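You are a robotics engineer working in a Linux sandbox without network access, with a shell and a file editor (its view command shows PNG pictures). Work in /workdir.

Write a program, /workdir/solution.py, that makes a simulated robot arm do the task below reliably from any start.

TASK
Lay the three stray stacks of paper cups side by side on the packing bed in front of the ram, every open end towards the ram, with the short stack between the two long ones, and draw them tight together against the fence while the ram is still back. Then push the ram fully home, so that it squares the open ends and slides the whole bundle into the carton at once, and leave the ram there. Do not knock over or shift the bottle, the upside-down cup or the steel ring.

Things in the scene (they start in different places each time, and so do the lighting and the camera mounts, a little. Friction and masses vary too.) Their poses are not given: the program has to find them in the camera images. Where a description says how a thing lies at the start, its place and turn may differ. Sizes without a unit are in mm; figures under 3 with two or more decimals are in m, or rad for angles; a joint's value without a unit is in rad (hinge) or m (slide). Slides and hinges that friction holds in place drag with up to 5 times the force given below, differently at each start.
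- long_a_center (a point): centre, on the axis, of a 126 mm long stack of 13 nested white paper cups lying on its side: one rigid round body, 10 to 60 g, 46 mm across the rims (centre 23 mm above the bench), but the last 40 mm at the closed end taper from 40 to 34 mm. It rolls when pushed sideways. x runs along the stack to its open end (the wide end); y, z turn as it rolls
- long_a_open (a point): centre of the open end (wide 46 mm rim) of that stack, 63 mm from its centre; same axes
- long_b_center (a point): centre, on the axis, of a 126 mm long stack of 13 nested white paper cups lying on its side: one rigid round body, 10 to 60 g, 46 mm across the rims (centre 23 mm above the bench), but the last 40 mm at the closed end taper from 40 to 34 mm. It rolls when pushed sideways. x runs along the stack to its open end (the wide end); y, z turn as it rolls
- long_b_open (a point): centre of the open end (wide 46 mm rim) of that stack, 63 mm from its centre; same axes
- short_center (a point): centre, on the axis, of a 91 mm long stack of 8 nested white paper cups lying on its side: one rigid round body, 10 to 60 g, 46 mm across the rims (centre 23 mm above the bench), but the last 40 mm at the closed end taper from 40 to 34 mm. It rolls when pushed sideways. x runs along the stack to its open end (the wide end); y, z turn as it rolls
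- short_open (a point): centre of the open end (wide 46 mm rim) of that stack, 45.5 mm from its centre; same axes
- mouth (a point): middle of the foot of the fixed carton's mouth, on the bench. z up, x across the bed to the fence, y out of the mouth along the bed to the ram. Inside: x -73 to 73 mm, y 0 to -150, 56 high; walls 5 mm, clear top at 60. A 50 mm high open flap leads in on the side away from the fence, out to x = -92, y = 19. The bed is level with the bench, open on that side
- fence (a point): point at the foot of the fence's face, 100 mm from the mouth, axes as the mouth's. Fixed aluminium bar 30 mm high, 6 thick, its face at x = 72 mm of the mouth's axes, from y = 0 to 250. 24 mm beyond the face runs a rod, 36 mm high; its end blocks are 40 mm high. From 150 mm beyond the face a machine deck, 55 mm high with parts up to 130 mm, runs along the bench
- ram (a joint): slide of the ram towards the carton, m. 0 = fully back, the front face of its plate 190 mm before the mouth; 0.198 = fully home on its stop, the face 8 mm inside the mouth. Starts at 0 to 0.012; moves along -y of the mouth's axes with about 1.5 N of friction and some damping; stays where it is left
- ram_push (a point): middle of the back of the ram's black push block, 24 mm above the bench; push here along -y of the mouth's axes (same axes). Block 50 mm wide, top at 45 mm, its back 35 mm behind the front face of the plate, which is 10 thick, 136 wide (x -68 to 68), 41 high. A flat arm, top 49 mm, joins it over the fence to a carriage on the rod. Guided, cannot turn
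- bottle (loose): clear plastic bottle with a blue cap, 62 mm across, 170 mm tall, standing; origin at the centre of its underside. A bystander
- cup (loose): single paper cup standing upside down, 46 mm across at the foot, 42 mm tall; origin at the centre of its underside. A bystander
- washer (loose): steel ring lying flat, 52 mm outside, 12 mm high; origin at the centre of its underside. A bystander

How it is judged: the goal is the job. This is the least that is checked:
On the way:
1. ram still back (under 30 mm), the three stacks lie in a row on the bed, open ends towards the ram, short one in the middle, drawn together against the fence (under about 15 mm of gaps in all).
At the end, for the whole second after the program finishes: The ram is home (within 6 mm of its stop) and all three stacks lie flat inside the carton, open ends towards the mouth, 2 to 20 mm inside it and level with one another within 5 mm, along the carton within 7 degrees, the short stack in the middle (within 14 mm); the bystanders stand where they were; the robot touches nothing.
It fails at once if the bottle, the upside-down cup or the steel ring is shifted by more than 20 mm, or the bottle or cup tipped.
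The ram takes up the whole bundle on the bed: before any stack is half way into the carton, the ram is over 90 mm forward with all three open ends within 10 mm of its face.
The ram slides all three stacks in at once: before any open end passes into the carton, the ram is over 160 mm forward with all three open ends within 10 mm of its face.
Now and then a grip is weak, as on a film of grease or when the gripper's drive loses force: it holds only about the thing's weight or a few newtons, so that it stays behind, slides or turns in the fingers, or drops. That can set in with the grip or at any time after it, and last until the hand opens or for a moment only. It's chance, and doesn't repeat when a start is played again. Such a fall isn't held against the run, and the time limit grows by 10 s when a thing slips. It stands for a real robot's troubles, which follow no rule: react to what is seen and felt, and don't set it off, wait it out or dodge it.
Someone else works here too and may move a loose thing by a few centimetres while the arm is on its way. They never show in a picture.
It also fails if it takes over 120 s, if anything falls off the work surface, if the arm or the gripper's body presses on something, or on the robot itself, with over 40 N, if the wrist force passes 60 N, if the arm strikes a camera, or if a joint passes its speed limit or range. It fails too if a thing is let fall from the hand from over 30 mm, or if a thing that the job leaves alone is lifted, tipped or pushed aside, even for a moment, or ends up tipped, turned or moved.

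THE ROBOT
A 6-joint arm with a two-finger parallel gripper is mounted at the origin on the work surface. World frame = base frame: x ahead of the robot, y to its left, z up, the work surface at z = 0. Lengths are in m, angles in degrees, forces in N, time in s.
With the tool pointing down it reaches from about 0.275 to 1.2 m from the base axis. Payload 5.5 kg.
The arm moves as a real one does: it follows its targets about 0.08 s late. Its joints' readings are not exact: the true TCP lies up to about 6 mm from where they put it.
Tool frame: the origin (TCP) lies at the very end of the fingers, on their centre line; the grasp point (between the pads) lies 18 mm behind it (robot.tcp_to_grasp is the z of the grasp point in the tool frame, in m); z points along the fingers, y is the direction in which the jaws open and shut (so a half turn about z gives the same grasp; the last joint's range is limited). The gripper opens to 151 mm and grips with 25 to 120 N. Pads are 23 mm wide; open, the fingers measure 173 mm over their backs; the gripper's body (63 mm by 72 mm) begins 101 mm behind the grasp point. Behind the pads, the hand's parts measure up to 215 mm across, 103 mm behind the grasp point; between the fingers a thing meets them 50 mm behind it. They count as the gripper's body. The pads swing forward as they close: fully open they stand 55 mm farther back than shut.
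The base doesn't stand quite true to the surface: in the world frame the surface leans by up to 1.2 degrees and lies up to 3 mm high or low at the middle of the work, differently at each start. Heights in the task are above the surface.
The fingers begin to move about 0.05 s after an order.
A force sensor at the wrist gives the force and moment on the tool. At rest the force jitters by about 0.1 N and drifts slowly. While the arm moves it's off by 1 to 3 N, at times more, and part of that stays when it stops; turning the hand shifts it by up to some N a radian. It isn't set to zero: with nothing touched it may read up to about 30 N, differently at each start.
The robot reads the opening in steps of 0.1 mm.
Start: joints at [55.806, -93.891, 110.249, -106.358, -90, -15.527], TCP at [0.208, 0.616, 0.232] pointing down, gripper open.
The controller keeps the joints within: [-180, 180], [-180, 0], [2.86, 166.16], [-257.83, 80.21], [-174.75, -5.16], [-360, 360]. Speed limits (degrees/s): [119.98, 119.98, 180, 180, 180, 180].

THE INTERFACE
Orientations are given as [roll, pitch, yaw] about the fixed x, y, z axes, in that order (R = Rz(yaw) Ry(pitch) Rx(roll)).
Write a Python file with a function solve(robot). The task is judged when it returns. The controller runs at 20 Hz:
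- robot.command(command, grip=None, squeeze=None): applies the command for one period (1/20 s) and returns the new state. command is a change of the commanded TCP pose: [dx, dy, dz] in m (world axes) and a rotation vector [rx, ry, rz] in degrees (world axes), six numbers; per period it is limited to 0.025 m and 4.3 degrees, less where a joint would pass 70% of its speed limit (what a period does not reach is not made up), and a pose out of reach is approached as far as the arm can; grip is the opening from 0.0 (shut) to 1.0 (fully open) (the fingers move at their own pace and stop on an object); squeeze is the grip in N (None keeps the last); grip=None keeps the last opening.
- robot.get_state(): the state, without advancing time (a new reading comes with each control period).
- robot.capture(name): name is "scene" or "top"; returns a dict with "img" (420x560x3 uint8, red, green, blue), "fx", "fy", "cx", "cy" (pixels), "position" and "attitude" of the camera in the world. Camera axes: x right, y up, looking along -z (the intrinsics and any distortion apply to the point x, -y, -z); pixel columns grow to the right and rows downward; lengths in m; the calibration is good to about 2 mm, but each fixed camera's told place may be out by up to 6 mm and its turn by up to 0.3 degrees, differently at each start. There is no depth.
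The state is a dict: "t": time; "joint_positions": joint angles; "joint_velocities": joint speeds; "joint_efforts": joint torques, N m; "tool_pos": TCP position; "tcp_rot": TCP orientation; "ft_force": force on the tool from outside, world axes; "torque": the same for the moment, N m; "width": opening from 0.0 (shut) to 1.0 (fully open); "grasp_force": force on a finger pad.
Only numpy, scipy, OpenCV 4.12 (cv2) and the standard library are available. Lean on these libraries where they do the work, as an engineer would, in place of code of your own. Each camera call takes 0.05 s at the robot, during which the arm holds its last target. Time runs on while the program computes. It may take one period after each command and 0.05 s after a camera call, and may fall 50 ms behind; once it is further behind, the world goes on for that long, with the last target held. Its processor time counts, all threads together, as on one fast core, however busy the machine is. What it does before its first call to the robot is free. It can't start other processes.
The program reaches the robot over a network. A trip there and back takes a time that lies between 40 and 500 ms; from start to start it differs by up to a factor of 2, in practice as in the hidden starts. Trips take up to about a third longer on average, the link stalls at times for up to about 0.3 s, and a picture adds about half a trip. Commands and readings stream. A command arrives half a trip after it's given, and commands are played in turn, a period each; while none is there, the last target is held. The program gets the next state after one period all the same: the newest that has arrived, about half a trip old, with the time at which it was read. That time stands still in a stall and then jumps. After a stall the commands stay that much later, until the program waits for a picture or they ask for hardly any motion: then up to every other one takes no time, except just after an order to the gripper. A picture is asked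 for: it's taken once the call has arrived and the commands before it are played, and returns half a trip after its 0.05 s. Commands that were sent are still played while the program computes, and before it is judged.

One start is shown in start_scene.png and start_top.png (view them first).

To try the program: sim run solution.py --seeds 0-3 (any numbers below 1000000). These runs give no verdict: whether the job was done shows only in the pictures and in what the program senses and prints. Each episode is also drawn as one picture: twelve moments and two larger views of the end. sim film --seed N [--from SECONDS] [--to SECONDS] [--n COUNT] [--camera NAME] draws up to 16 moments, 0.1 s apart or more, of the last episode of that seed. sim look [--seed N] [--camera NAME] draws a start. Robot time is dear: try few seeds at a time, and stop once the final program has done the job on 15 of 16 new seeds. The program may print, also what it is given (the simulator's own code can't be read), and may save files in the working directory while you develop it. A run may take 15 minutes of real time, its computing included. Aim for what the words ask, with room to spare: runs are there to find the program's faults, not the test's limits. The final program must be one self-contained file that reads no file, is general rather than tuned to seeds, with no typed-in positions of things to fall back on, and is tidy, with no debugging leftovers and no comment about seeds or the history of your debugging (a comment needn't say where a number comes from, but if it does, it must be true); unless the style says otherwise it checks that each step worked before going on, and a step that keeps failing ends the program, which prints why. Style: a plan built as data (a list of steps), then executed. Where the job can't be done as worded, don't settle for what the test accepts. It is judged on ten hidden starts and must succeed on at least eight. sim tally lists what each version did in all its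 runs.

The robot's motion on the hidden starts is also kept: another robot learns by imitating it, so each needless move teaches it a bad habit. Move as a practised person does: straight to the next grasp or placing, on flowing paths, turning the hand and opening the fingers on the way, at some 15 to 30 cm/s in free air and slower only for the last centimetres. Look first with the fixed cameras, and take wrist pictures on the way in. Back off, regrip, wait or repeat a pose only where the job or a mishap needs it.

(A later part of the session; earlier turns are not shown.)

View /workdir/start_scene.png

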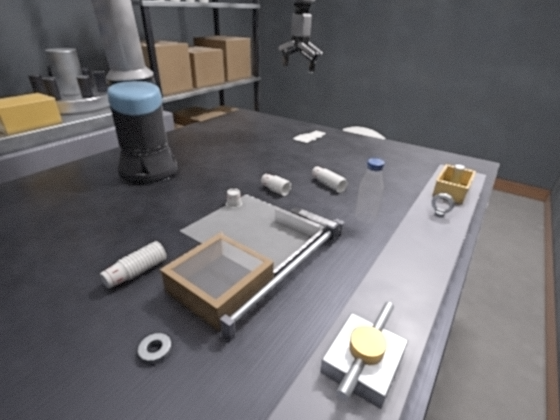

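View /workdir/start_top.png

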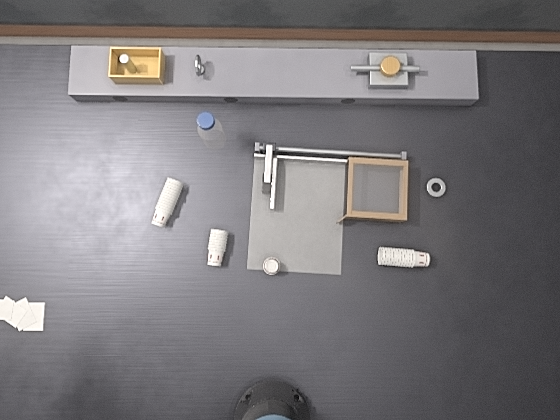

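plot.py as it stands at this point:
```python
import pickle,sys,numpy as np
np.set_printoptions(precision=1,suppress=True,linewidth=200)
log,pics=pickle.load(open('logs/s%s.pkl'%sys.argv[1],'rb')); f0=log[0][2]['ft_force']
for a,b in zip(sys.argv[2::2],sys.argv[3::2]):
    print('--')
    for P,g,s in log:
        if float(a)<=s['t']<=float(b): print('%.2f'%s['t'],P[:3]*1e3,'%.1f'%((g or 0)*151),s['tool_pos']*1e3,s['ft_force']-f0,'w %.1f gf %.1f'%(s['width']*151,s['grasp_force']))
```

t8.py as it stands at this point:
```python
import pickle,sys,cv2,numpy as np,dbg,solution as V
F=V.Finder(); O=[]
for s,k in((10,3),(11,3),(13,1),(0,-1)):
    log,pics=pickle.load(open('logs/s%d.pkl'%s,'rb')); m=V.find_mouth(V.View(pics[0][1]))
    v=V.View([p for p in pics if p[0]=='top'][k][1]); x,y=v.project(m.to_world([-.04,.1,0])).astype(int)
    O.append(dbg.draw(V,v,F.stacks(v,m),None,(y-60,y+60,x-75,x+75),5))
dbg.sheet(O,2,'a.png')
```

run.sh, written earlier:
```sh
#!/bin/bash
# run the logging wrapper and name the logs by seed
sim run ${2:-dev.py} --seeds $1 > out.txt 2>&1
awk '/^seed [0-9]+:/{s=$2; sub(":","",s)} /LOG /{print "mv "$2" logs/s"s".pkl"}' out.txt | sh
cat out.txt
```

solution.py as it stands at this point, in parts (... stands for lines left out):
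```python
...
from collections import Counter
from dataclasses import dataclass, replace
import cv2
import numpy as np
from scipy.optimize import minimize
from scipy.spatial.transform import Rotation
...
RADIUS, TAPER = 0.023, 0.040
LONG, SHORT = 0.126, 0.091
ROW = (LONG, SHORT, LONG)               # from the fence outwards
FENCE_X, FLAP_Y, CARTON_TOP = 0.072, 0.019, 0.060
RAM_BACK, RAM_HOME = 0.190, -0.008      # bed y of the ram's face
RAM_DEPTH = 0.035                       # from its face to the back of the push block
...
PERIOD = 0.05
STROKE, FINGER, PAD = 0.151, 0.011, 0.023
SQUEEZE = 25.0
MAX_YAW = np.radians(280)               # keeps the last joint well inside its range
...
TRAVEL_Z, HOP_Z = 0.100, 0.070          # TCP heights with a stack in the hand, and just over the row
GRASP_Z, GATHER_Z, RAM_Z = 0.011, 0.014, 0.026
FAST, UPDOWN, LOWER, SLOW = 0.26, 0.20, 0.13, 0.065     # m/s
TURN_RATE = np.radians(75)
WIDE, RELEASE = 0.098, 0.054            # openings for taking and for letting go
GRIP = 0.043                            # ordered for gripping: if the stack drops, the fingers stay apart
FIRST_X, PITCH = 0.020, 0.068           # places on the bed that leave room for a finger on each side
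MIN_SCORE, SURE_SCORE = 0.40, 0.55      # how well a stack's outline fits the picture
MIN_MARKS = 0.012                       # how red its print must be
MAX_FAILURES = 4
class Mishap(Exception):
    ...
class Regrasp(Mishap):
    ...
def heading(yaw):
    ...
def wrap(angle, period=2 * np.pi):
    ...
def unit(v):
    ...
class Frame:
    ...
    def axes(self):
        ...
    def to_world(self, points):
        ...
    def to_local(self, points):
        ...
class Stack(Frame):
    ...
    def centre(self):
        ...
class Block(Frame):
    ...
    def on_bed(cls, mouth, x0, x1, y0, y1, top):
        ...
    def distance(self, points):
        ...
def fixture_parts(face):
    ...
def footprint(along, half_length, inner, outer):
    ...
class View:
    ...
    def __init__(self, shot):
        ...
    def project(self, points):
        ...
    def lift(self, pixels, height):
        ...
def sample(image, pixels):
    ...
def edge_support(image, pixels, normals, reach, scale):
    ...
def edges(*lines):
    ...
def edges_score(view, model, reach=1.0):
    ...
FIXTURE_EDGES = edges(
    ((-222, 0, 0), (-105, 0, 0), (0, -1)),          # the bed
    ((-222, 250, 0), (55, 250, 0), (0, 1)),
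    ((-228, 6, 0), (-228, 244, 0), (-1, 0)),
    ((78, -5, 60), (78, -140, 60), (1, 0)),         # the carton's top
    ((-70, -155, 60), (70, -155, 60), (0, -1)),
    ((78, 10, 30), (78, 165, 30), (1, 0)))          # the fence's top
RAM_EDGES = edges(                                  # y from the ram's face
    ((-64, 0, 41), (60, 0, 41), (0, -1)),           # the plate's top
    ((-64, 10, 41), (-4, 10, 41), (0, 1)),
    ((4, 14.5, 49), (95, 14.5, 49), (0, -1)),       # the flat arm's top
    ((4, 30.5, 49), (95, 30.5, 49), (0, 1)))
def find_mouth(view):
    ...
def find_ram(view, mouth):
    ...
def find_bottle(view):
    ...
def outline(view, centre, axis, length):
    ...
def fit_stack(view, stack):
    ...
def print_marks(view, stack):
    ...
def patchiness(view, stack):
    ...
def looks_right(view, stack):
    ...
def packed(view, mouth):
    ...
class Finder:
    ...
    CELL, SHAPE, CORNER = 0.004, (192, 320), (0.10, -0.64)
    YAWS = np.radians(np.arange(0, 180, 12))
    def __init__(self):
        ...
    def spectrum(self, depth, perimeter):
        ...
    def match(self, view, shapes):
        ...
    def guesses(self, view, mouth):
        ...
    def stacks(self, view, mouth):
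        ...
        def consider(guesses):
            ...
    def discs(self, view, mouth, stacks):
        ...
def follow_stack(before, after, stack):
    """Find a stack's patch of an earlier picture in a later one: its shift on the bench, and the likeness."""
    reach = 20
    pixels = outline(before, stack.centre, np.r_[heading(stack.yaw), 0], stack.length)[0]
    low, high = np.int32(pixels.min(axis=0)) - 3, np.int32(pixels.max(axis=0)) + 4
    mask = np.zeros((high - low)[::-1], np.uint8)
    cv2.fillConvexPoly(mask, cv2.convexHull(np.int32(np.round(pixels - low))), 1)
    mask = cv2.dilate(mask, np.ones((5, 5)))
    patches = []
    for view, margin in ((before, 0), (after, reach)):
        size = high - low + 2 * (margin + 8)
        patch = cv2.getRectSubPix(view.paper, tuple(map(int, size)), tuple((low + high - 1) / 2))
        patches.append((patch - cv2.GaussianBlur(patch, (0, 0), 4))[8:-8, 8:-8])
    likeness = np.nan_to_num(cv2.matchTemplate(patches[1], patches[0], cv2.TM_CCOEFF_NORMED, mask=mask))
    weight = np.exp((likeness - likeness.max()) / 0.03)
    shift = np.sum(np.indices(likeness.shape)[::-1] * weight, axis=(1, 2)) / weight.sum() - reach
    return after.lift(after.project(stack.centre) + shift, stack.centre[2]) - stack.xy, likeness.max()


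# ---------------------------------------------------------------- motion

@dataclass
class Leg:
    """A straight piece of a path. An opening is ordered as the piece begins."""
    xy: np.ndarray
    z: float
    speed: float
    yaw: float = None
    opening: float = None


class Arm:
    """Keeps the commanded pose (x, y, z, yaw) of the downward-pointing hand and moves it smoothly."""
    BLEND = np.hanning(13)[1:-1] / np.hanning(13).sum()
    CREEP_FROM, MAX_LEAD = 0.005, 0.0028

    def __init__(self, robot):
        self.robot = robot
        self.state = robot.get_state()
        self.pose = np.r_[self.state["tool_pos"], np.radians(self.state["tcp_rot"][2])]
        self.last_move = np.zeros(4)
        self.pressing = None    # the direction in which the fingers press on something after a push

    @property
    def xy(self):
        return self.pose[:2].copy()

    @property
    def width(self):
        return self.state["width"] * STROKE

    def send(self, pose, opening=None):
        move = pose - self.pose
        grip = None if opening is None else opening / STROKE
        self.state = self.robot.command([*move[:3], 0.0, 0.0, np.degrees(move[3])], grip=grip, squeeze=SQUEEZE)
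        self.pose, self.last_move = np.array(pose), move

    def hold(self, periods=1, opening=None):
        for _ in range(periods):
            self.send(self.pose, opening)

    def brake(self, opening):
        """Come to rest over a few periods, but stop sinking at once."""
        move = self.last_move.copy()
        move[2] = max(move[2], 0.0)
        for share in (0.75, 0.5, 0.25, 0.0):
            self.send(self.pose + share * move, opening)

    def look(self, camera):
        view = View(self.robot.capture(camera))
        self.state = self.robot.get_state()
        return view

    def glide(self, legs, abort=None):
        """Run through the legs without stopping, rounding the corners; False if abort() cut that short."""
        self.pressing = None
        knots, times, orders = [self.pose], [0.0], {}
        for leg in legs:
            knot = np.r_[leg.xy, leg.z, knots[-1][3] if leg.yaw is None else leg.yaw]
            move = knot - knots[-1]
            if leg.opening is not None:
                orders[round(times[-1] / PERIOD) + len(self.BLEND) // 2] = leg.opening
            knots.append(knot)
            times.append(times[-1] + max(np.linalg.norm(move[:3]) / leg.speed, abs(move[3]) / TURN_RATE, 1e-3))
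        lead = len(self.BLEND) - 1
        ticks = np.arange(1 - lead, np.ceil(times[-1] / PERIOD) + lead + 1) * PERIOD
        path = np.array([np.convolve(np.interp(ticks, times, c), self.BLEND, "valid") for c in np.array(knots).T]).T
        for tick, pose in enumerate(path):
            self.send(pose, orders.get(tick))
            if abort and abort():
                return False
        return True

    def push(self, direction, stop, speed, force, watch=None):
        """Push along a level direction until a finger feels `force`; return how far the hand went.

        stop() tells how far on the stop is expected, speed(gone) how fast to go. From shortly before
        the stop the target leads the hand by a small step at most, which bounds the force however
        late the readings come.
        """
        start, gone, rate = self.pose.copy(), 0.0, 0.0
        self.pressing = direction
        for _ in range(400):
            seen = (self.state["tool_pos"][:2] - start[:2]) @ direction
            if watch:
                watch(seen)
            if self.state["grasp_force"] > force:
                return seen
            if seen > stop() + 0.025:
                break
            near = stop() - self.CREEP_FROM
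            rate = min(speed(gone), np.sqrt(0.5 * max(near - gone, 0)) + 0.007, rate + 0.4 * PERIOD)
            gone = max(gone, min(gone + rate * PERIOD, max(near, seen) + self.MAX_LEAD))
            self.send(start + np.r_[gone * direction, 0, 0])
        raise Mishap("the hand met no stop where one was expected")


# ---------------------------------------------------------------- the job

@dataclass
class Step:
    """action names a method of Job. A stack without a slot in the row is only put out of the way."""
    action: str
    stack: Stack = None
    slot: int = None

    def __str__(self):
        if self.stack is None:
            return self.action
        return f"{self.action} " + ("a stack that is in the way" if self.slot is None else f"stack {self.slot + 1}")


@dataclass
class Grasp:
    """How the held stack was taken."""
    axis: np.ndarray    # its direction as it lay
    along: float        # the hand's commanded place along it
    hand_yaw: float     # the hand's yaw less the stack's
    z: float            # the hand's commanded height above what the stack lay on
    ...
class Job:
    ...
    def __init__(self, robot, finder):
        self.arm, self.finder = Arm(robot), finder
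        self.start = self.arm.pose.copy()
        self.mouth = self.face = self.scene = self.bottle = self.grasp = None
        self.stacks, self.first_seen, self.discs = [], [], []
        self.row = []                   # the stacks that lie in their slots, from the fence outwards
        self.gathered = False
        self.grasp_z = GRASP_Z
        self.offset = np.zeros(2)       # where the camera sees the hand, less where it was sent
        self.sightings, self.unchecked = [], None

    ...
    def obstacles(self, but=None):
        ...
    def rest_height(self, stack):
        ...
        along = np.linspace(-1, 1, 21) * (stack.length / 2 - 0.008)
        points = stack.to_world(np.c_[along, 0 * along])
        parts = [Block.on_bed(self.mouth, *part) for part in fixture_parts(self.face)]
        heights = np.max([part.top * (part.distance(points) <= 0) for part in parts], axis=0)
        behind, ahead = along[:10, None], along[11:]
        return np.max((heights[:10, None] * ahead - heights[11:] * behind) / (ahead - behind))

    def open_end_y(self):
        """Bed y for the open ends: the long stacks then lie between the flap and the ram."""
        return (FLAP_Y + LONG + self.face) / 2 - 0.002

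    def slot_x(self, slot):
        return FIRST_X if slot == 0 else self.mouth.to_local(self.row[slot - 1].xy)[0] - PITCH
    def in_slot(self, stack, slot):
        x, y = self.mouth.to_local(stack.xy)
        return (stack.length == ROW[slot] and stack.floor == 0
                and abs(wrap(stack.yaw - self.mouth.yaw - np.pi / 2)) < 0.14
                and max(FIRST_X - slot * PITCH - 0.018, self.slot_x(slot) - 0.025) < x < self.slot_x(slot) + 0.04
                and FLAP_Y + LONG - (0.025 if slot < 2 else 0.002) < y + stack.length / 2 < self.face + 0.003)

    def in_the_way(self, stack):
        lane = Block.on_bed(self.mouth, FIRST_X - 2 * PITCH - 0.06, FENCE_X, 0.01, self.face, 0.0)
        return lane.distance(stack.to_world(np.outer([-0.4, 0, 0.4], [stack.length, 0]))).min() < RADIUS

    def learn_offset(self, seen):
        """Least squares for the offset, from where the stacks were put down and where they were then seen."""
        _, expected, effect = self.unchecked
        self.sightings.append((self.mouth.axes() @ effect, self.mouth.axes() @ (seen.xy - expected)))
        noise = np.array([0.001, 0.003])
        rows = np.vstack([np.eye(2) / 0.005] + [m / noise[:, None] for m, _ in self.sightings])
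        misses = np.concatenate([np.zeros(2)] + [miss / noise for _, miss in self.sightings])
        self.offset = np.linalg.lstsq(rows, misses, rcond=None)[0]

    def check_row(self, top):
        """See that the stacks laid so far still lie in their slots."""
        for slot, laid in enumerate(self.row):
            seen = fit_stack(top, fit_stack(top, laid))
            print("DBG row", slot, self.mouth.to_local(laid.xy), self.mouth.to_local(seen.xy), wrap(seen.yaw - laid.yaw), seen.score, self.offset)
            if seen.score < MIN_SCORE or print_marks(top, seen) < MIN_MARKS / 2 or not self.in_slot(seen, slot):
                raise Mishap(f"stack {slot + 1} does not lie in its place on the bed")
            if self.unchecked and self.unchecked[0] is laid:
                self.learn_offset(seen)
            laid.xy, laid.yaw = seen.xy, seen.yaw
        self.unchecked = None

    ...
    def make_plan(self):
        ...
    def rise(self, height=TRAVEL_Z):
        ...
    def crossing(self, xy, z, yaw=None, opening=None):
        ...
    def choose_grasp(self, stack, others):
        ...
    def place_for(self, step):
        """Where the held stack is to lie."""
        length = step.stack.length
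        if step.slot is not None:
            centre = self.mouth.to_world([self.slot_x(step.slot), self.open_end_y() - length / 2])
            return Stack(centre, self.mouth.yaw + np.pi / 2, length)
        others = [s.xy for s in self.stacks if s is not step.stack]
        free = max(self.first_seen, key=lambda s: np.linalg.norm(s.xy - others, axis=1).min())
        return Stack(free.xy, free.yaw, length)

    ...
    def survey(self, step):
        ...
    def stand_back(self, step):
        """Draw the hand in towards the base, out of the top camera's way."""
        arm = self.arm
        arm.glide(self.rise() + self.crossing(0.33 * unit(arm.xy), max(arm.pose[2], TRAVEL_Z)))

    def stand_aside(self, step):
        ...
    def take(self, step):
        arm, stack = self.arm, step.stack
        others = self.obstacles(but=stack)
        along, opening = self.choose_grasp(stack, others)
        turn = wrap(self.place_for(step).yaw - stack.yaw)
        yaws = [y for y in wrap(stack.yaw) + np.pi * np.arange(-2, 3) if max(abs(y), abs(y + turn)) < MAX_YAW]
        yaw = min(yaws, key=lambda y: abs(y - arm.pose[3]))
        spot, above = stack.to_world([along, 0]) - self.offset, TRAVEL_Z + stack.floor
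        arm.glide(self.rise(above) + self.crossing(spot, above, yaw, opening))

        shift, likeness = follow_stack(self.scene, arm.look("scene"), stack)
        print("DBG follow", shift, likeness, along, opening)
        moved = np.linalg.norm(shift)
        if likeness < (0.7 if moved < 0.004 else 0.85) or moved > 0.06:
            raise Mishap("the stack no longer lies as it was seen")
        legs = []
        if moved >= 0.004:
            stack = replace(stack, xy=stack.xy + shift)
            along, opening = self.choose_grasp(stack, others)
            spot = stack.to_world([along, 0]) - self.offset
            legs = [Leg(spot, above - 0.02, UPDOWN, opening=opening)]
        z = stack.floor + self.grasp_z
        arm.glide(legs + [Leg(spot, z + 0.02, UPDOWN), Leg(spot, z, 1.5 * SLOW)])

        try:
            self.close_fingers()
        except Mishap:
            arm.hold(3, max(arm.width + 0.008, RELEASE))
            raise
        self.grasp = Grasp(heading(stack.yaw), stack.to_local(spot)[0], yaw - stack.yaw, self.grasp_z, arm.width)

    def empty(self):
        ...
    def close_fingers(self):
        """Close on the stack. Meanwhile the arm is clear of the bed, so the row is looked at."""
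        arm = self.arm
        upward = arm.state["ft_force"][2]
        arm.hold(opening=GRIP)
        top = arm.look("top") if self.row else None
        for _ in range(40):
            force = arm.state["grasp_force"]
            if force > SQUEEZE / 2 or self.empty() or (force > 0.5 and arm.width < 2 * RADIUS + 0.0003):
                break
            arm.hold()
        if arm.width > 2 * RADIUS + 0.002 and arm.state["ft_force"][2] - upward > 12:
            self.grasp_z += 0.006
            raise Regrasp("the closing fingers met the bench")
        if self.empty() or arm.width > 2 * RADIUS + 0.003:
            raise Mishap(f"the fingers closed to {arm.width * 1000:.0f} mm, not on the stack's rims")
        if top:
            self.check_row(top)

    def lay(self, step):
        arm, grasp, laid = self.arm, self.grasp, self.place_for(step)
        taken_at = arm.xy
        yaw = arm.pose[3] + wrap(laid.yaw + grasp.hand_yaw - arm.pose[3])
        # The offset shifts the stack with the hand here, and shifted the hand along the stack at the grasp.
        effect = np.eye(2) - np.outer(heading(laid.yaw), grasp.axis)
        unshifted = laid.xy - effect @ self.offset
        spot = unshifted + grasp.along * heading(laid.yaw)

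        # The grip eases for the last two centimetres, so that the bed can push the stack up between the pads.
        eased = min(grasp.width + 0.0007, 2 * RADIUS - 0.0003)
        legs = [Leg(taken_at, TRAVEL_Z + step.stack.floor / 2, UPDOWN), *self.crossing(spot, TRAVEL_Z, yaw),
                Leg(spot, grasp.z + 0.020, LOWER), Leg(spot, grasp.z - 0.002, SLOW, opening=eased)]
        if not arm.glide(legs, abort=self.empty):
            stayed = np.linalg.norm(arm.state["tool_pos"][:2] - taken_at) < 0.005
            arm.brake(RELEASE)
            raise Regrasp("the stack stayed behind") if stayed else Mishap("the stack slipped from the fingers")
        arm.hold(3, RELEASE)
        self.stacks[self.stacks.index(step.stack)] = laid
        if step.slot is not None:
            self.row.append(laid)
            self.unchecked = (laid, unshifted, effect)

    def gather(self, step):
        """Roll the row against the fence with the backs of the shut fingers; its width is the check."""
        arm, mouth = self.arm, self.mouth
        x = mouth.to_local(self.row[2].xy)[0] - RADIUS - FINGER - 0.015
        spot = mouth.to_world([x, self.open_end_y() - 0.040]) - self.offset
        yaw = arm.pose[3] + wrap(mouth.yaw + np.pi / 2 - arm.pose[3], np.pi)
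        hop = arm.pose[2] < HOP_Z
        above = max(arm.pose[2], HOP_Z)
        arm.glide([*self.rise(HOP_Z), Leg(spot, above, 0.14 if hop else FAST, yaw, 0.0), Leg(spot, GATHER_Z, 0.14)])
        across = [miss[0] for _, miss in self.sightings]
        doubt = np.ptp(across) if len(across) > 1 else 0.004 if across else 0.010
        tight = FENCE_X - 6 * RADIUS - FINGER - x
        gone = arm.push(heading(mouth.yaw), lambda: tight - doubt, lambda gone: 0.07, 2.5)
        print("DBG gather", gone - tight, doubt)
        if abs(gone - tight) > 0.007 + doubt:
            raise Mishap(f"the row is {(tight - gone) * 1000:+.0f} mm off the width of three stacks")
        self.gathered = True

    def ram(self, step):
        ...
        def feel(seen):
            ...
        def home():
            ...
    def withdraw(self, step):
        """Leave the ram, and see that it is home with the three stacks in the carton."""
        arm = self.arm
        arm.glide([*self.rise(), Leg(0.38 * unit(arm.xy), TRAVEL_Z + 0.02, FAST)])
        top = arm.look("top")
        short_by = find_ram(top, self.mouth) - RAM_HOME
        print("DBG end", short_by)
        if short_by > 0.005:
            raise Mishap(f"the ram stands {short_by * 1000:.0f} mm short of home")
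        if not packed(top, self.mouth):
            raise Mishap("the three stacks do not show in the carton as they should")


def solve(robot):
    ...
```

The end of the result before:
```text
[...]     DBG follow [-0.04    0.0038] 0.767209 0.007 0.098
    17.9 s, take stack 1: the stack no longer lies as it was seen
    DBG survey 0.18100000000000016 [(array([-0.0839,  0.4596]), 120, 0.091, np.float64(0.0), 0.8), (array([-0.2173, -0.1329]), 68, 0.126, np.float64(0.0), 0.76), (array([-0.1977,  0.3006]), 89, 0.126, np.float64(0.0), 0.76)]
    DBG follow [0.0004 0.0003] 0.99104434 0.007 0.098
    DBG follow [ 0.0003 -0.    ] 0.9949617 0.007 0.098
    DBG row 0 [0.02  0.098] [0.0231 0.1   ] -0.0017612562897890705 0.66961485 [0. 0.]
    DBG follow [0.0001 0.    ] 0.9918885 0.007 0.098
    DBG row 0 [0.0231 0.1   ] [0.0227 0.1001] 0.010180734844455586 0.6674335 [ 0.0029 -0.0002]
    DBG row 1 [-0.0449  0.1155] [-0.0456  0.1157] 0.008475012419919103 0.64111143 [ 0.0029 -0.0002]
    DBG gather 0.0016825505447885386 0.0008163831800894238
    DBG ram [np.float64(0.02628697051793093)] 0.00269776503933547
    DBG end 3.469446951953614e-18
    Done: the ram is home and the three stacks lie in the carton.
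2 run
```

```bash
cd /workdir; python3 plot.py 17 17.6 19.2 | cut -c1-110; cat > t8.py <<'E'
import pickle,sys,cv2,numpy as np,dbg,solution as V
F=V.Finder(); O=[]
for s,k in((17,1),(17,3),(17,4),(17,-2),(16,2),(12,4),(14,3),(15,3)):
    log,pics=pickle.load(open('logs/s%d.pkl'%s,'rb')); m=V.find_mouth(V.View(pics[0][1]))
    v=V.View([p for p in pics if p[0]=='top'][k][1]); x,y=v.project(m.to_world([-.07,.2,0])).astype(int)
    O.append(dbg.draw(V,v,F.stacks(v,m),m,(y-75,y+75,x-120,x+100),3))
dbg.sheet(O,3,'a.png')
E
python3 t8.py
```

View /workdir/a.png

```text
--
17.63 [ 591.5 -119.4   13.9] 45.5 [ 591.8 -119.7   35. ] [ 0.4 -3.4  1.2] w 45.4 gf 12.2
17.69 [ 591.5 -119.4   12. ] 45.5 [ 591.7 -119.5   29.5] [ 0.1 -2.9  1. ] w 45.5 gf 9.7
17.75 [ 591.5 -119.4   10.6] 45.5 [ 591.6 -119.5   24.7] [ 1.3 -3.1  1.1] w 45.5 gf 9.9
17.78 [ 591.5 -119.4    9.7] 45.5 [ 591.6 -119.5   22.2] [ 1.3 -2.4  1.4] w 45.5 gf 10.0
17.82 [ 591.5 -119.4    9.2] 45.5 [ 591.8 -119.6   19.6] [-1.4 -0.8 13.3] w 45.5 gf 11.1
17.89 [ 591.5 -119.4    9. ] 45.5 [ 592.2 -119.7   16.3] [-1.1 -0.5 14.2] w 45.5 gf 11.8
17.94 [ 591.5 -119.4    9. ] 45.5 [ 592.3 -119.8   14.1] [-1.  -0.3 14.4] w 45.5 gf 12.2
18.00 [ 591.5 -119.4    9. ] 45.5 [ 592.4 -119.8   12.3] [-0.5 -0.6 14.8] w 45.5 gf 12.6
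18.04 [ 591.5 -119.4    9. ] 54.0 [ 592.5 -119.8   11.3] [-0.5 -0.6 15. ] w 45.5 gf 12.8
18.08 [ 591.5 -119.4    9. ] 54.0 [ 592.5 -119.8   10.6] [-0.5 -0.5 15.6] w 45.5 gf 12.9
18.14 [ 591.5 -119.4    9. ] 54.0 [ 592.5 -119.8   10.2] [-0.6 -0.4 15.7] w 45.5 gf 13.0
18.19 [ 591.5 -119.4    9.1] 54.0 [ 592.5 -119.8   10. ] [-1.2 -0.3 16.3] w 45.5 gf 13.1
18.24 [ 591.5 -119.4    9.6] 54.0 [ 592.5 -119.8   10. ] [-1.7 -0.1 16.7] w 45.5 gf 13.1
18.30 [ 591.5 -119.4   11. ] 54.0 [ 592.1 -119.7    9.6] [ 0.3 -1.5  0.3] w 50.6 gf 0.0
18.34 [ 591.5 -119.4   13.6] 54.0 [ 591.7 -119.5    9.3] [ 0.5 -1.4  0.2] w 53.9 gf 0.0
18.39 [ 591.5 -119.4   17.8] 54.0 [ 591.6 -119.4    9.1] [ 0.5 -1.7  0.2] w 54.0 gf 0.0
18.45 [ 591.5 -119.4   23.6] 54.0 [ 591.5 -119.4    9.1] [ 0.8 -2.   0.2] w 54.0 gf 0.0
18.50 [ 591.5 -119.4   31. ] 54.0 [ 591.4 -119.3    9.4] [ 0.5 -1.8  0.2] w 54.0 gf 0.0
18.54 [ 591.5 -119.4   39.6] 54.0 [ 591.4 -119.3   10.2] [ 0.6 -1.7 -0.4] w 54.0 gf 0.0
18.59 [ 591.5 -119.4   49.1] 54.0 [ 591.3 -119.3   11.9] [ 0.5 -1.8 -0.6] w 54.0 gf 0.0
18.64 [ 591.5 -119.4   58.9] 54.0 [ 591.3 -119.2   15. ] [ 0.8 -2.3 -0.7] w 54.0 gf 0.0
18.68 [ 591.3 -119.7   68.4] 54.0 [ 591.2 -119.2   18.8] [ 0.6 -2.  -0.2] w 54.0 gf 0.0
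18.73 [ 590.7 -120.3   77.1] 54.0 [ 591.2 -119.2   23.7] [-0.2 -1.9 -0.5] w 54.0 gf 0.0
18.79 [ 589.6 -121.5   84.6] 54.0 [ 591.2 -119.2   33.7] [ 0.  -2.  -0.1] w 54.0 gf 0.0
18.84 [ 587.7 -123.5   90.6] 54.0 [ 591.3 -119.3   42.5] [ 0.4 -1.4 -0.9] w 54.0 gf 0.0
18.88 [ 585.2 -126.3   95. ] 98.0 [ 591.4 -119.3   50.5] [ 0.9 -1.2 -1. ] w 54.0 gf 0.0
18.95 [ 581.9 -129.9   97.7] 98.0 [ 591.4 -119.6   63.4] [ 0.2 -1.7  0.7] w 54.0 gf 0.0
18.99 [ 578.  -134.2   99.2] 98.0 [ 591.1 -120.    71.1] [ 0.6 -1.8  1.2] w 54.0 gf 0.0
19.05 [ 573.8 -138.8   99.8] 98.0 [ 590.3 -121.1   80.7] [ 0.3 -1.2  0.1] w 54.0 gf 0.0
19.08 [ 569.3 -143.7  100. ] 98.0 [ 589.4 -122.2   85.5] [ 1.8 -1.5 -0.3] w 54.0 gf 0.0
19.12 [ 564.8 -148.7  100. ] 98.0 [ 587.9 -123.9   90.4] [ 1.4 -2.1  0.4] w 55.5 gf 0.0
19.19 [ 560.2 -153.6  100. ] 98.0 [ 584.4 -127.8   95.9] [ 2.1 -1.2  1.6] w 65.6 gf 0.0
```

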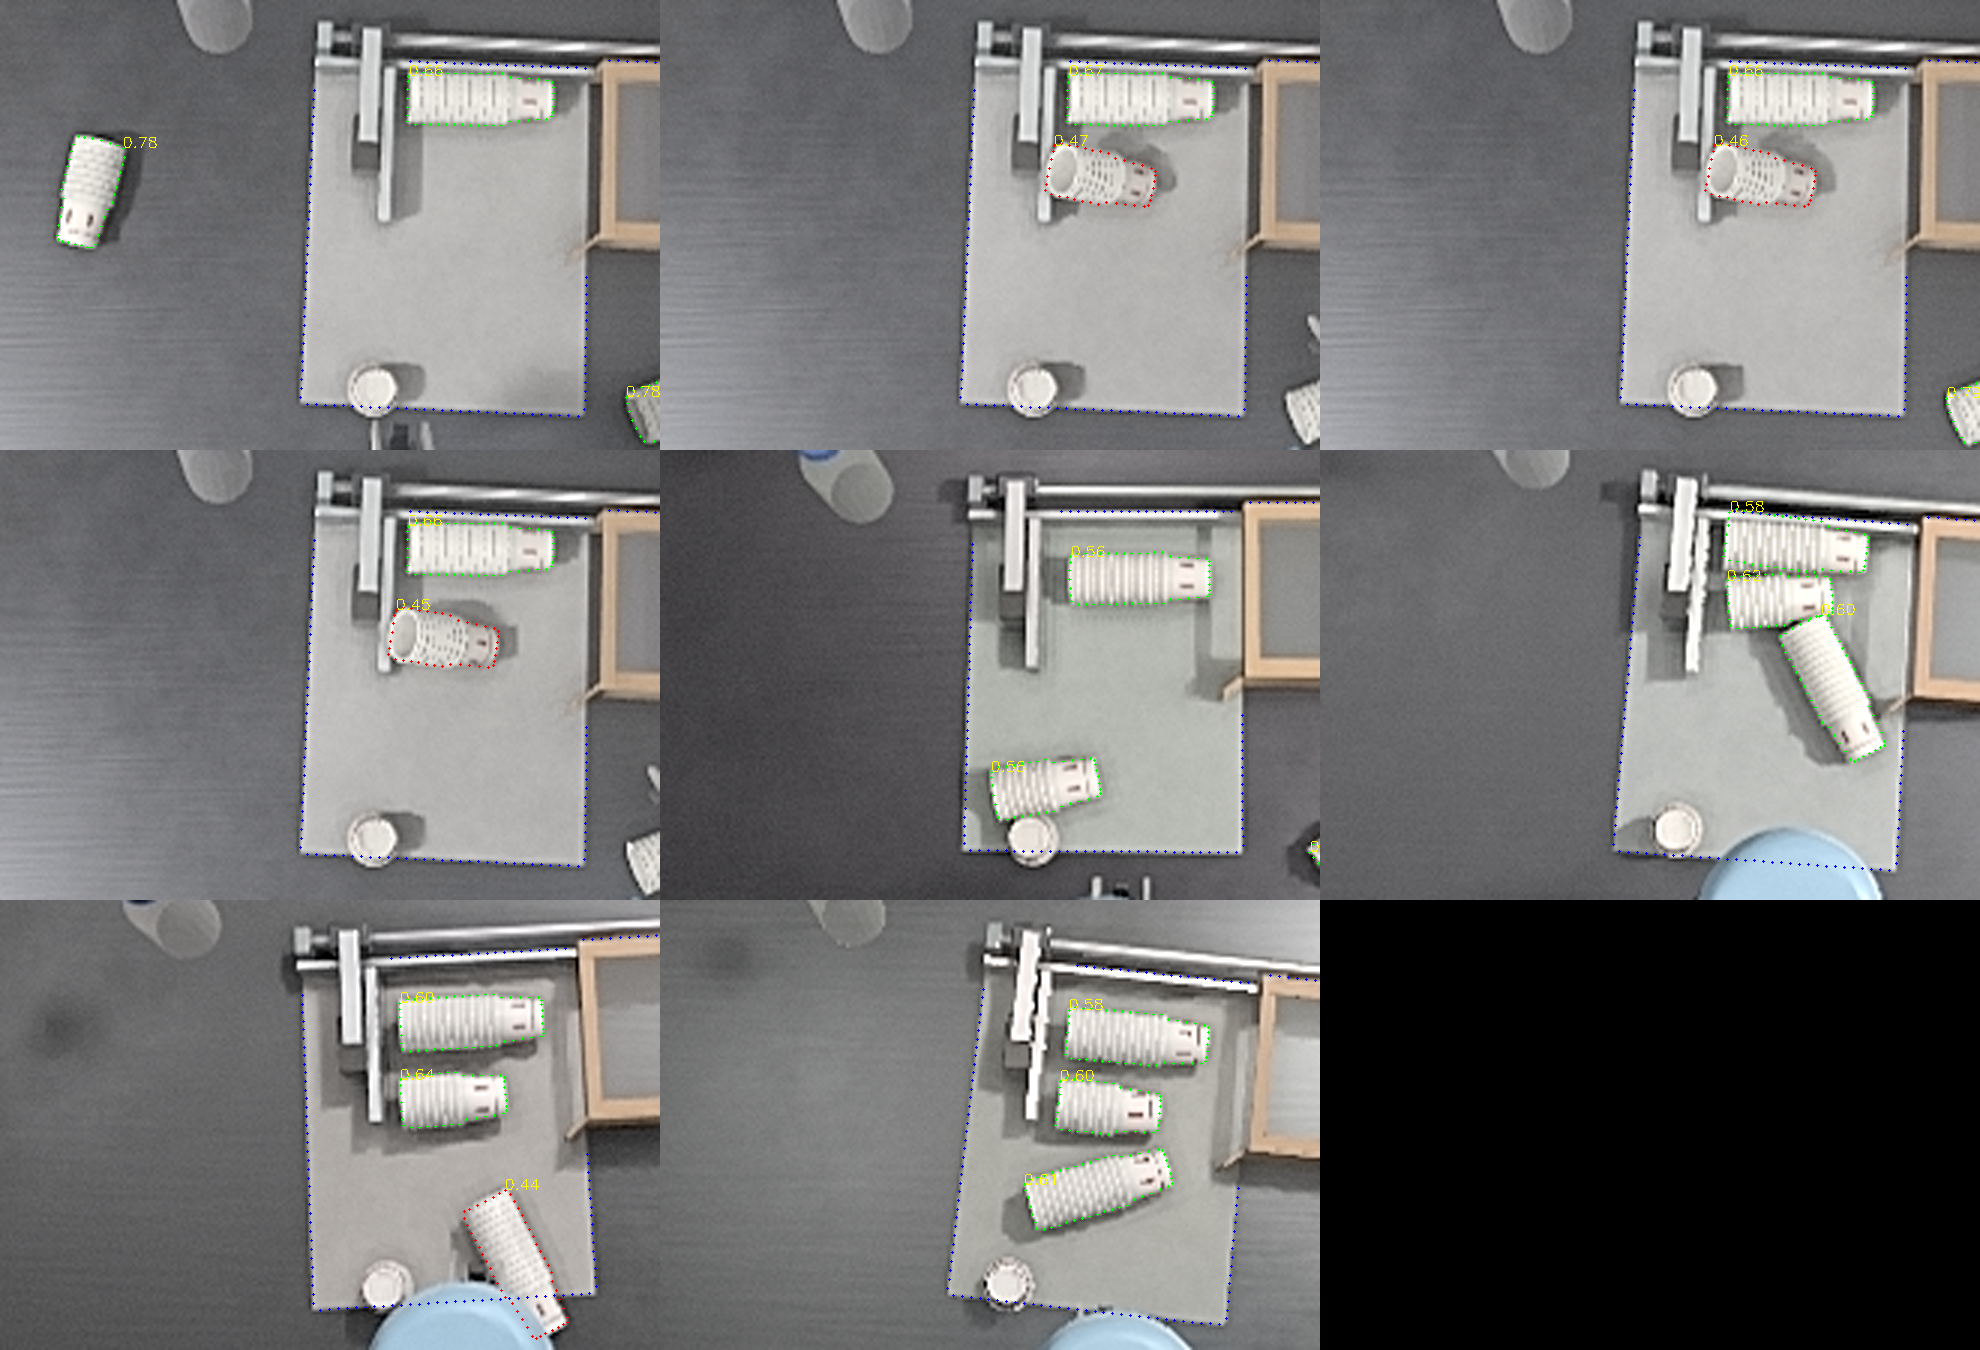

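```bash
cd /workdir; python3 - <<'E'
s=open('solution.py').read()
def rep(a,b):
    global s
    assert s.count(a)==1,(s.count(a),a); s=s.replace(a,b)
a=s.index("    def open_end_y(self):"); b=s.index("    def in_the_way(self")
s=s[:a]+'''    def on_bed(self, stack):
        """Bed x of a stack's centre, bed y of its open end, and its angle from pointing at the ram."""
        x, y = self.mouth.to_local(stack.xy)
        return x, y + stack.length / 2, wrap(stack.yaw - self.mouth.yaw - np.pi / 2)

    def slot_x(self, slot):
        if slot == 0:
            return FIRST_X
        x, _, skew = self.on_bed(self.row[slot - 1])
        return x - PITCH - 0.03 * abs(skew)

    def slot_y(self, slot):
        """Bed y for the open end: a long stack then lies midway between the ram and the carton or its flap."""
        return ((FLAP_Y if slot == 2 else 0.0) + LONG + self.face) / 2

    def in_slot(self, stack, slot):
        """Whether a stack lies well enough for gathering and ramming to do the rest."""
        x, open_end, skew = self.on_bed(stack)
        nearest = LONG + FLAP_Y + 0.006 if slot == 2 else LONG - 0.004
        # A stack at the ram whose outline is doubtful may be leaning on the plate.
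        farthest = self.face + (0.003 if stack.score > SURE_SCORE else -0.005)
        return (stack.length == ROW[slot] and stack.floor == 0 and nearest < open_end < farthest
                and abs(skew) < (0.12 if slot == 2 else 0.2)
                and max(FIRST_X - slot * PITCH - 0.02, self.slot_x(slot) - 0.025) < x < self.slot_x(slot) + 0.04)

'''+s[b:]
rep("self.open_end_y() - length / 2]","self.slot_y(step.slot) - length / 2]")
rep('''        x = mouth.to_local(self.row[2].xy)[0] - RADIUS - FINGER - 0.015
        spot = mouth.to_world([x, self.open_end_y() - 0.040]) - self.offset
''','''        x = self.on_bed(self.row[2])[0] - RADIUS - FINGER - 0.015
        y = min(self.on_bed(stack)[1] for stack in self.row) - 0.028    # where all three have rims
        spot = mouth.to_world([x, y]) - self.offset
''')
rep('''top = arm.look("top") if self.row else None''','''top = arm.look("top") if self.unchecked else None''')
rep('''Meanwhile the arm is clear of the bed, so the row is looked at."""''','''Meanwhile the arm is clear of the bed, so the stack last laid is checked."""''')
rep("if self.unchecked and self.unchecked[0] is laid:","if laid is self.row[-1]:")
rep("_, expected, effect = self.unchecked","expected, effect = self.unchecked")
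rep("self.unchecked = (laid, unshifted, effect)","self.unchecked = (unshifted, effect)")
rep('''        self.sightings, self.unchecked = [], None
''','''        self.sightings = []             # what the stacks laid so far have told of the offset
        self.unchecked = None           # for the stack last laid: its place if there is no offset, and the offset's effect
''')
rep("0.33 * unit(arm.xy)","0.31 * unit(arm.xy)")
rep("Leg(0.38 * unit","Leg(0.39 * unit")
rep('''        if self.empty() or arm.width > 2 * RADIUS + 0.003:
''','''        if arm.width < GRIP + 0.001:
            self.grasp_z = max(self.grasp_z - 0.003, GRASP_Z - 0.006)   # the pads may have been too high
        if self.empty() or arm.width > 2 * RADIUS + 0.003:
''')
rep("yaw - stack.yaw, self.grasp_z, arm.width)","yaw - stack.yaw, max(z - stack.floor, GRASP_Z), arm.width)")
rep("    z: float            # the hand's commanded height above what the stack lay on","    z: float            # the hand's height when the stack meets the bed")
open('solution.py','w').write(s)
E
./run.sh 12,15,17,20,21,22 dev_drop.py | grep -v "LOG\|drawn\|DBG follow" | sed 's/np.float64//g; s/array//g'
```

```text
seed 12: ran (30.49 s, 0.51 s of it while the program computed)
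  peaks (forces smoothed over 0.04 s; joint_speed as a share of its limit): {'wrist_N': 9.82, 'joint_speed': 0.54}
  printed:
    DBG survey 0.18700000000000017 [(([-0.0467,  0.4786]), 79, 0.091, (0.0), 0.8), (([-0.1843,  0.3089]), 7, 0.126, (0.0), 0.8), (([-0.2041, -0.1444]), 97, 0.126, (0.0), 0.72)]
    INJECT 3 35
    DBG row 0 [0.02   0.0935] [0.0204 0.1011] 0.012837204316643813 0.6145074 [0. 0.]
    DBG row 0 [0.0204 0.1011] [0.0204 0.1009] -0.0016000900508372773 0.5878004 [0.0005 0.0059]
    DBG row 1 [-0.048  0.111] [-0.0471  0.1137] 0.011702844041439509 0.6062548 [0.0005 0.0059]
    DROP at [ 0.4568 -0.0596  0.0972 86.8255]
    23.0 s, lay stack 3: the stack slipped from the fingers
    DBG survey 0.18650000000000017 [(([-0.1078,  0.0796]), 88, 0.126, (0.0), 0.64), (([-0.0473,  0.1137]), 91, 0.091, (0.0), 0.62), (([0.0204, 0.101 ]), 91, 0.126, (0.0), 0.6)]
    25.1 s, take stack 3: there is no room for the fingers beside the stack
    DBG survey 0.18650000000000017 [(([-0.1078,  0.0796]), 88, 0.126, (0.0), 0.64), (([-0.0472,  0.1137]), 91, 0.091, (0.0), 0.62), (([0.0204, 0.101 ]), 91, 0.126, (0.0), 0.6)]
    26.4 s, take stack 3: there is no room for the fingers beside the stack
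    DBG survey 0.18650000000000017 [(([-0.1078,  0.0796]), 88, 0.126, (0.0), 0.64), (([-0.0473,  0.1137]), 91, 0.091, (0.0), 0.62), (([0.0204, 0.101 ]), 91, 0.126, (0.0), 0.6)]
    27.7 s, take stack 3: there is no room for the fingers beside the stack
    DBG survey 0.18650000000000017 [(([-0.1078,  0.0796]), 88, 0.126, (0.0), 0.64), (([-0.0473,  0.1137]), 91, 0.091, (0.0), 0.62), (([0.0204, 0.101 ]), 91, 0.126, (0.0), 0.6)]
    29.0 s, take stack 3: there is no room for the fingers beside the stack
    Giving up: 'take stack 3' failed 4 times.
seed 15: ran (74.86 s, 0.15 s of it while the program computed)
  peaks (forces smoothed over 0.04 s; joint_speed as a share of its limit): {'wrist_N': 30.96, 'joint_speed': 0.58}
  printed:
    DBG survey 0.18650000000000017 [(([-0.176 ,  0.3058]), 162, 0.126, (0.0), 0.74), (([-0.0639,  0.4857]), 56, 0.126, (0.0), 0.74), (([-0.1853, -0.1033]), 171, 0.091, (0.0), 0.72)]
    INJECT 3 26
    DBG row 0 [0.02   0.0933] [0.0182 0.0978] 0.012464527914874957 0.5924381 [0. 0.]
    DBG row 0 [0.0182 0.0978] [0.018  0.0979] 0.0035867426584612616 0.59118515 [-0.0018  0.0017]
    DBG row 1 [-0.0502  0.1108] [-0.0486  0.1164] 0.01234882022164241 0.5809871 [-0.0018  0.0017]
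    DROP at [  0.4766   0.032    0.1    114.6326]
    23.5 s, lay stack 3: the stack slipped from the fingers
    DBG survey 0.18650000000000017 [(([-0.1197,  0.1268]), 112, 0.126, (0.0), 0.61), (([-0.0491,  0.1164]), 91, 0.091, (0.0), 0.59), (([0.018, 0.098]), 91, 0.126, (0.0), 0.59)]
    DBG gather 0.0015050673013655008 0.0015227168518624173
    DBG ram [(0.019318821632148774)] 0.001257809243303487
    DBG end -0.000499999999999997
    45.8 s, withdraw: the three stacks do not show in the carton as they should
    DBG ram [(0.018696898903459717)] 0.0018151835442423506
    DBG end -0.000499999999999997
    55.0 s, withdraw: the three stacks do not show in the carton as they should
    DBG ram [(0.0186874740454507)] 0.001782806919920634
    DBG end -0.000499999999999997
    64.2 s, withdraw: the three stacks do not show in the carton as they should
    DBG ram [(0.018757512407717586)] 0.0017015684055811976
    DBG end -0.000499999999999997
    73.4 s, withdraw: the three stacks do not show in the carton as they should
    Giving up: 'withdraw' failed 4 times.
seed 17: ran (50.18 s, 0.23 s of it while the program computed)
  peaks (forces smoothed over 0.04 s; joint_speed as a share of its limit): {'wrist_N': 25.9, 'joint_speed': 0.56}
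  printed:
    DBG survey 0.17850000000000016 [(([-0.2038, -0.0991]), 112, 0.126, (0.0), 0.79), (([-0.1879,  0.3148]), 111, 0.126, (0.0), 0.77), (([-0.0514,  0.4462]), -10, 0.091, (0.0), 0.77)]
    INJECT 1 34
    DROP at [ 0.5916 -0.1006  0.1    92.6473]
    7.9 s, lay stack 1: the stack slipped from the fingers
    DBG survey 0.17850000000000016 [(([-0.2036, -0.0992]), 112, 0.126, (0.0), 0.79), (([-0.0514,  0.4461]), -10, 0.091, (0.0), 0.78), (([-0.0032,  0.0966]), 94, 0.126, (0.0), 0.65)]
    DBG row 0 [0.02   0.0893] [0.0131 0.0886] 0.00318911411734657 0.6463145 [0. 0.]
    21.9 s, lay stack 2: the stack stayed behind
    DBG row 0 [0.0131 0.0886] [0.0127 0.0889] 0.0069466724481941355 0.65330696 [-0.0066  0.0002]
    DBG row 1 [-0.055   0.1068] [-0.0556  0.1195] 0.0077239098425323505 0.65643615 [-0.0066  0.0002]
    DBG gather 0.0016761842995271642 0.00032260678639129976
    DBG ram [(0.019134219927033194)] 0.0024550187763230646
    DBG end -0.000499999999999997
    Done: the ram is home and the three stacks lie in the carton.
seed 20: ran (54.28 s, 0.61 s of it while the program computed)
  peaks (forces smoothed over 0.04 s; joint_speed as a share of its limit): {'wrist_N': 31.8, 'joint_speed': 0.35}
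  printed:
    DBG survey 0.19100000000000017 [(([-0.0549,  0.4641]), -168, 0.126, (0.0), 0.8), (([-0.1826,  0.3046]), 154, 0.091, (0.0), 0.78), (([-0.1981, -0.1578]), 40, 0.126, (0.0), 0.71)]
    INJECT 1 27
    DROP at [  0.5994   0.1302   0.1    -30.9587]
    7.9 s, lay stack 1: the stack slipped from the fingers
    DBG survey 0.19100000000000017 [(([0.0051, 0.2815]), 157, 0.126, (0.0), 0.79), (([-0.1825,  0.3049]), 154, 0.091, (0.0), 0.78), (([-0.1981, -0.1578]), 40, 0.126, (0.0), 0.71)]
    DBG row 0 [0.02   0.0955] [0.0205 0.0968] 0.0019277620713507027 0.69206643 [0. 0.]
    DBG row 0 [0.0205 0.0968] [0.0204 0.0968] 0.002143669186529973 0.6976254 [0.0003 0.0011]
    DBG row 1 [-0.0476  0.113 ] [-0.0463  0.1079] 0.0070866781687657365 0.28027928 [0.0003 0.0011]
    29.6 s, take stack 3: stack 2 does not lie in its place on the bed
    DBG survey 0.19100000000000017 [(([0.004 , 0.2785]), 158, 0.126, (0.0), 0.79), (([0.0204, 0.0968]), 90, 0.126, (0.0), 0.69), (([-0.048,  0.108]), 90, 0.091, (0.0), 0.67)]
    DBG gather 0.0013737841022428282 0.004
    DBG ram [(0.016556408295220714)] -0.0006054803006007581
    DBG end -0.0014999999999999979
    Done: the ram is home and the three stacks lie in the carton.
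seed 21: ran (42.48 s, 0.12 s of it while the program computed)
  peaks (forces smoothed over 0.04 s; joint_speed as a share of its limit): {'wrist_N': 30.31, 'joint_speed': 0.29}
  printed:
    DBG survey 0.18800000000000017 [(([-0.1702, -0.149 ]), 7, 0.126, (0.0), 0.8), (([-0.1719,  0.3419]), 131, 0.091, (0.0), 0.74), (([-0.0427,  0.4747]), 126, 0.126, (0.0), 0.7)]
    INJECT 2 19
    DBG row 0 [0.02  0.094] [0.0271 0.097 ] -0.026794723319744307 0.53279364 [0. 0.]
    DROP at [  0.4898   0.1837   0.1017 121.9784]
    14.5 s, lay stack 2: the stack stayed behind
    DBG row 0 [0.0271 0.097 ] [0.0268 0.0969] 0.007911215952900896 0.54005295 [ 0.0067 -0.001 ]
    DBG row 1 [-0.0417  0.1115] [-0.0421  0.1135] -0.024032281326122895 0.55572474 [ 0.0067 -0.001 ]
    DBG gather 0.003507712529826734 0.0007443376688496114
    DBG ram [(0.026906972886368404)] 0.0007998871030467092
    DBG end -0.0009999999999999974
    Done: the ram is home and the three stacks lie in the carton.
seed 22: ran (43.07 s, 0.18 s of it while the program computed)
  peaks (forces smoothed over 0.04 s; joint_speed as a share of its limit): {'wrist_N': 33.14, 'joint_speed': 0.52}
  printed:
    DBG survey 0.18300000000000016 [(([-0.1883, -0.1416]), 152, 0.091, (0.0), 0.79), (([-0.1804,  0.3405]), -6, 0.126, (0.0), 0.76), (([-0.0813,  0.4682]), 161, 0.126, (0.0), 0.73)]
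    INJECT 1 15
    DROP at [  0.5074   0.2621   0.0916 -19.9257]
    6.5 s, lay stack 1: the stack slipped from the fingers
    DBG survey 0.18300000000000016 [(([-0.1883, -0.1416]), 152, 0.091, (0.0), 0.79), (([-0.1808,  0.3362]), -6, 0.126, (0.0), 0.79), (([-0.119 ,  0.3827]), 156, 0.126, (0.0), 0.74)]
    DBG row 0 [0.02   0.0915] [0.0183 0.0965] -0.015922976873763872 0.661457 [0. 0.]
    DBG row 0 [0.0183 0.0965] [0.0177 0.0965] 0.006090535481278803 0.68062603 [-0.0017  0.0023]
    DBG row 1 [-0.0501  0.109 ] [-0.0493  0.111 ] -0.019871464311116416 0.6838409 [-0.0017  0.0023]
    DBG gather 0.0012829530935698358 0.0007933381395979599
    DBG ram [(0.016456231056894005)] 0.0006844591188485682
    DBG end 3.469446951953614e-18
    Done: the ram is home and the three stacks lie in the carton.
6 run
```

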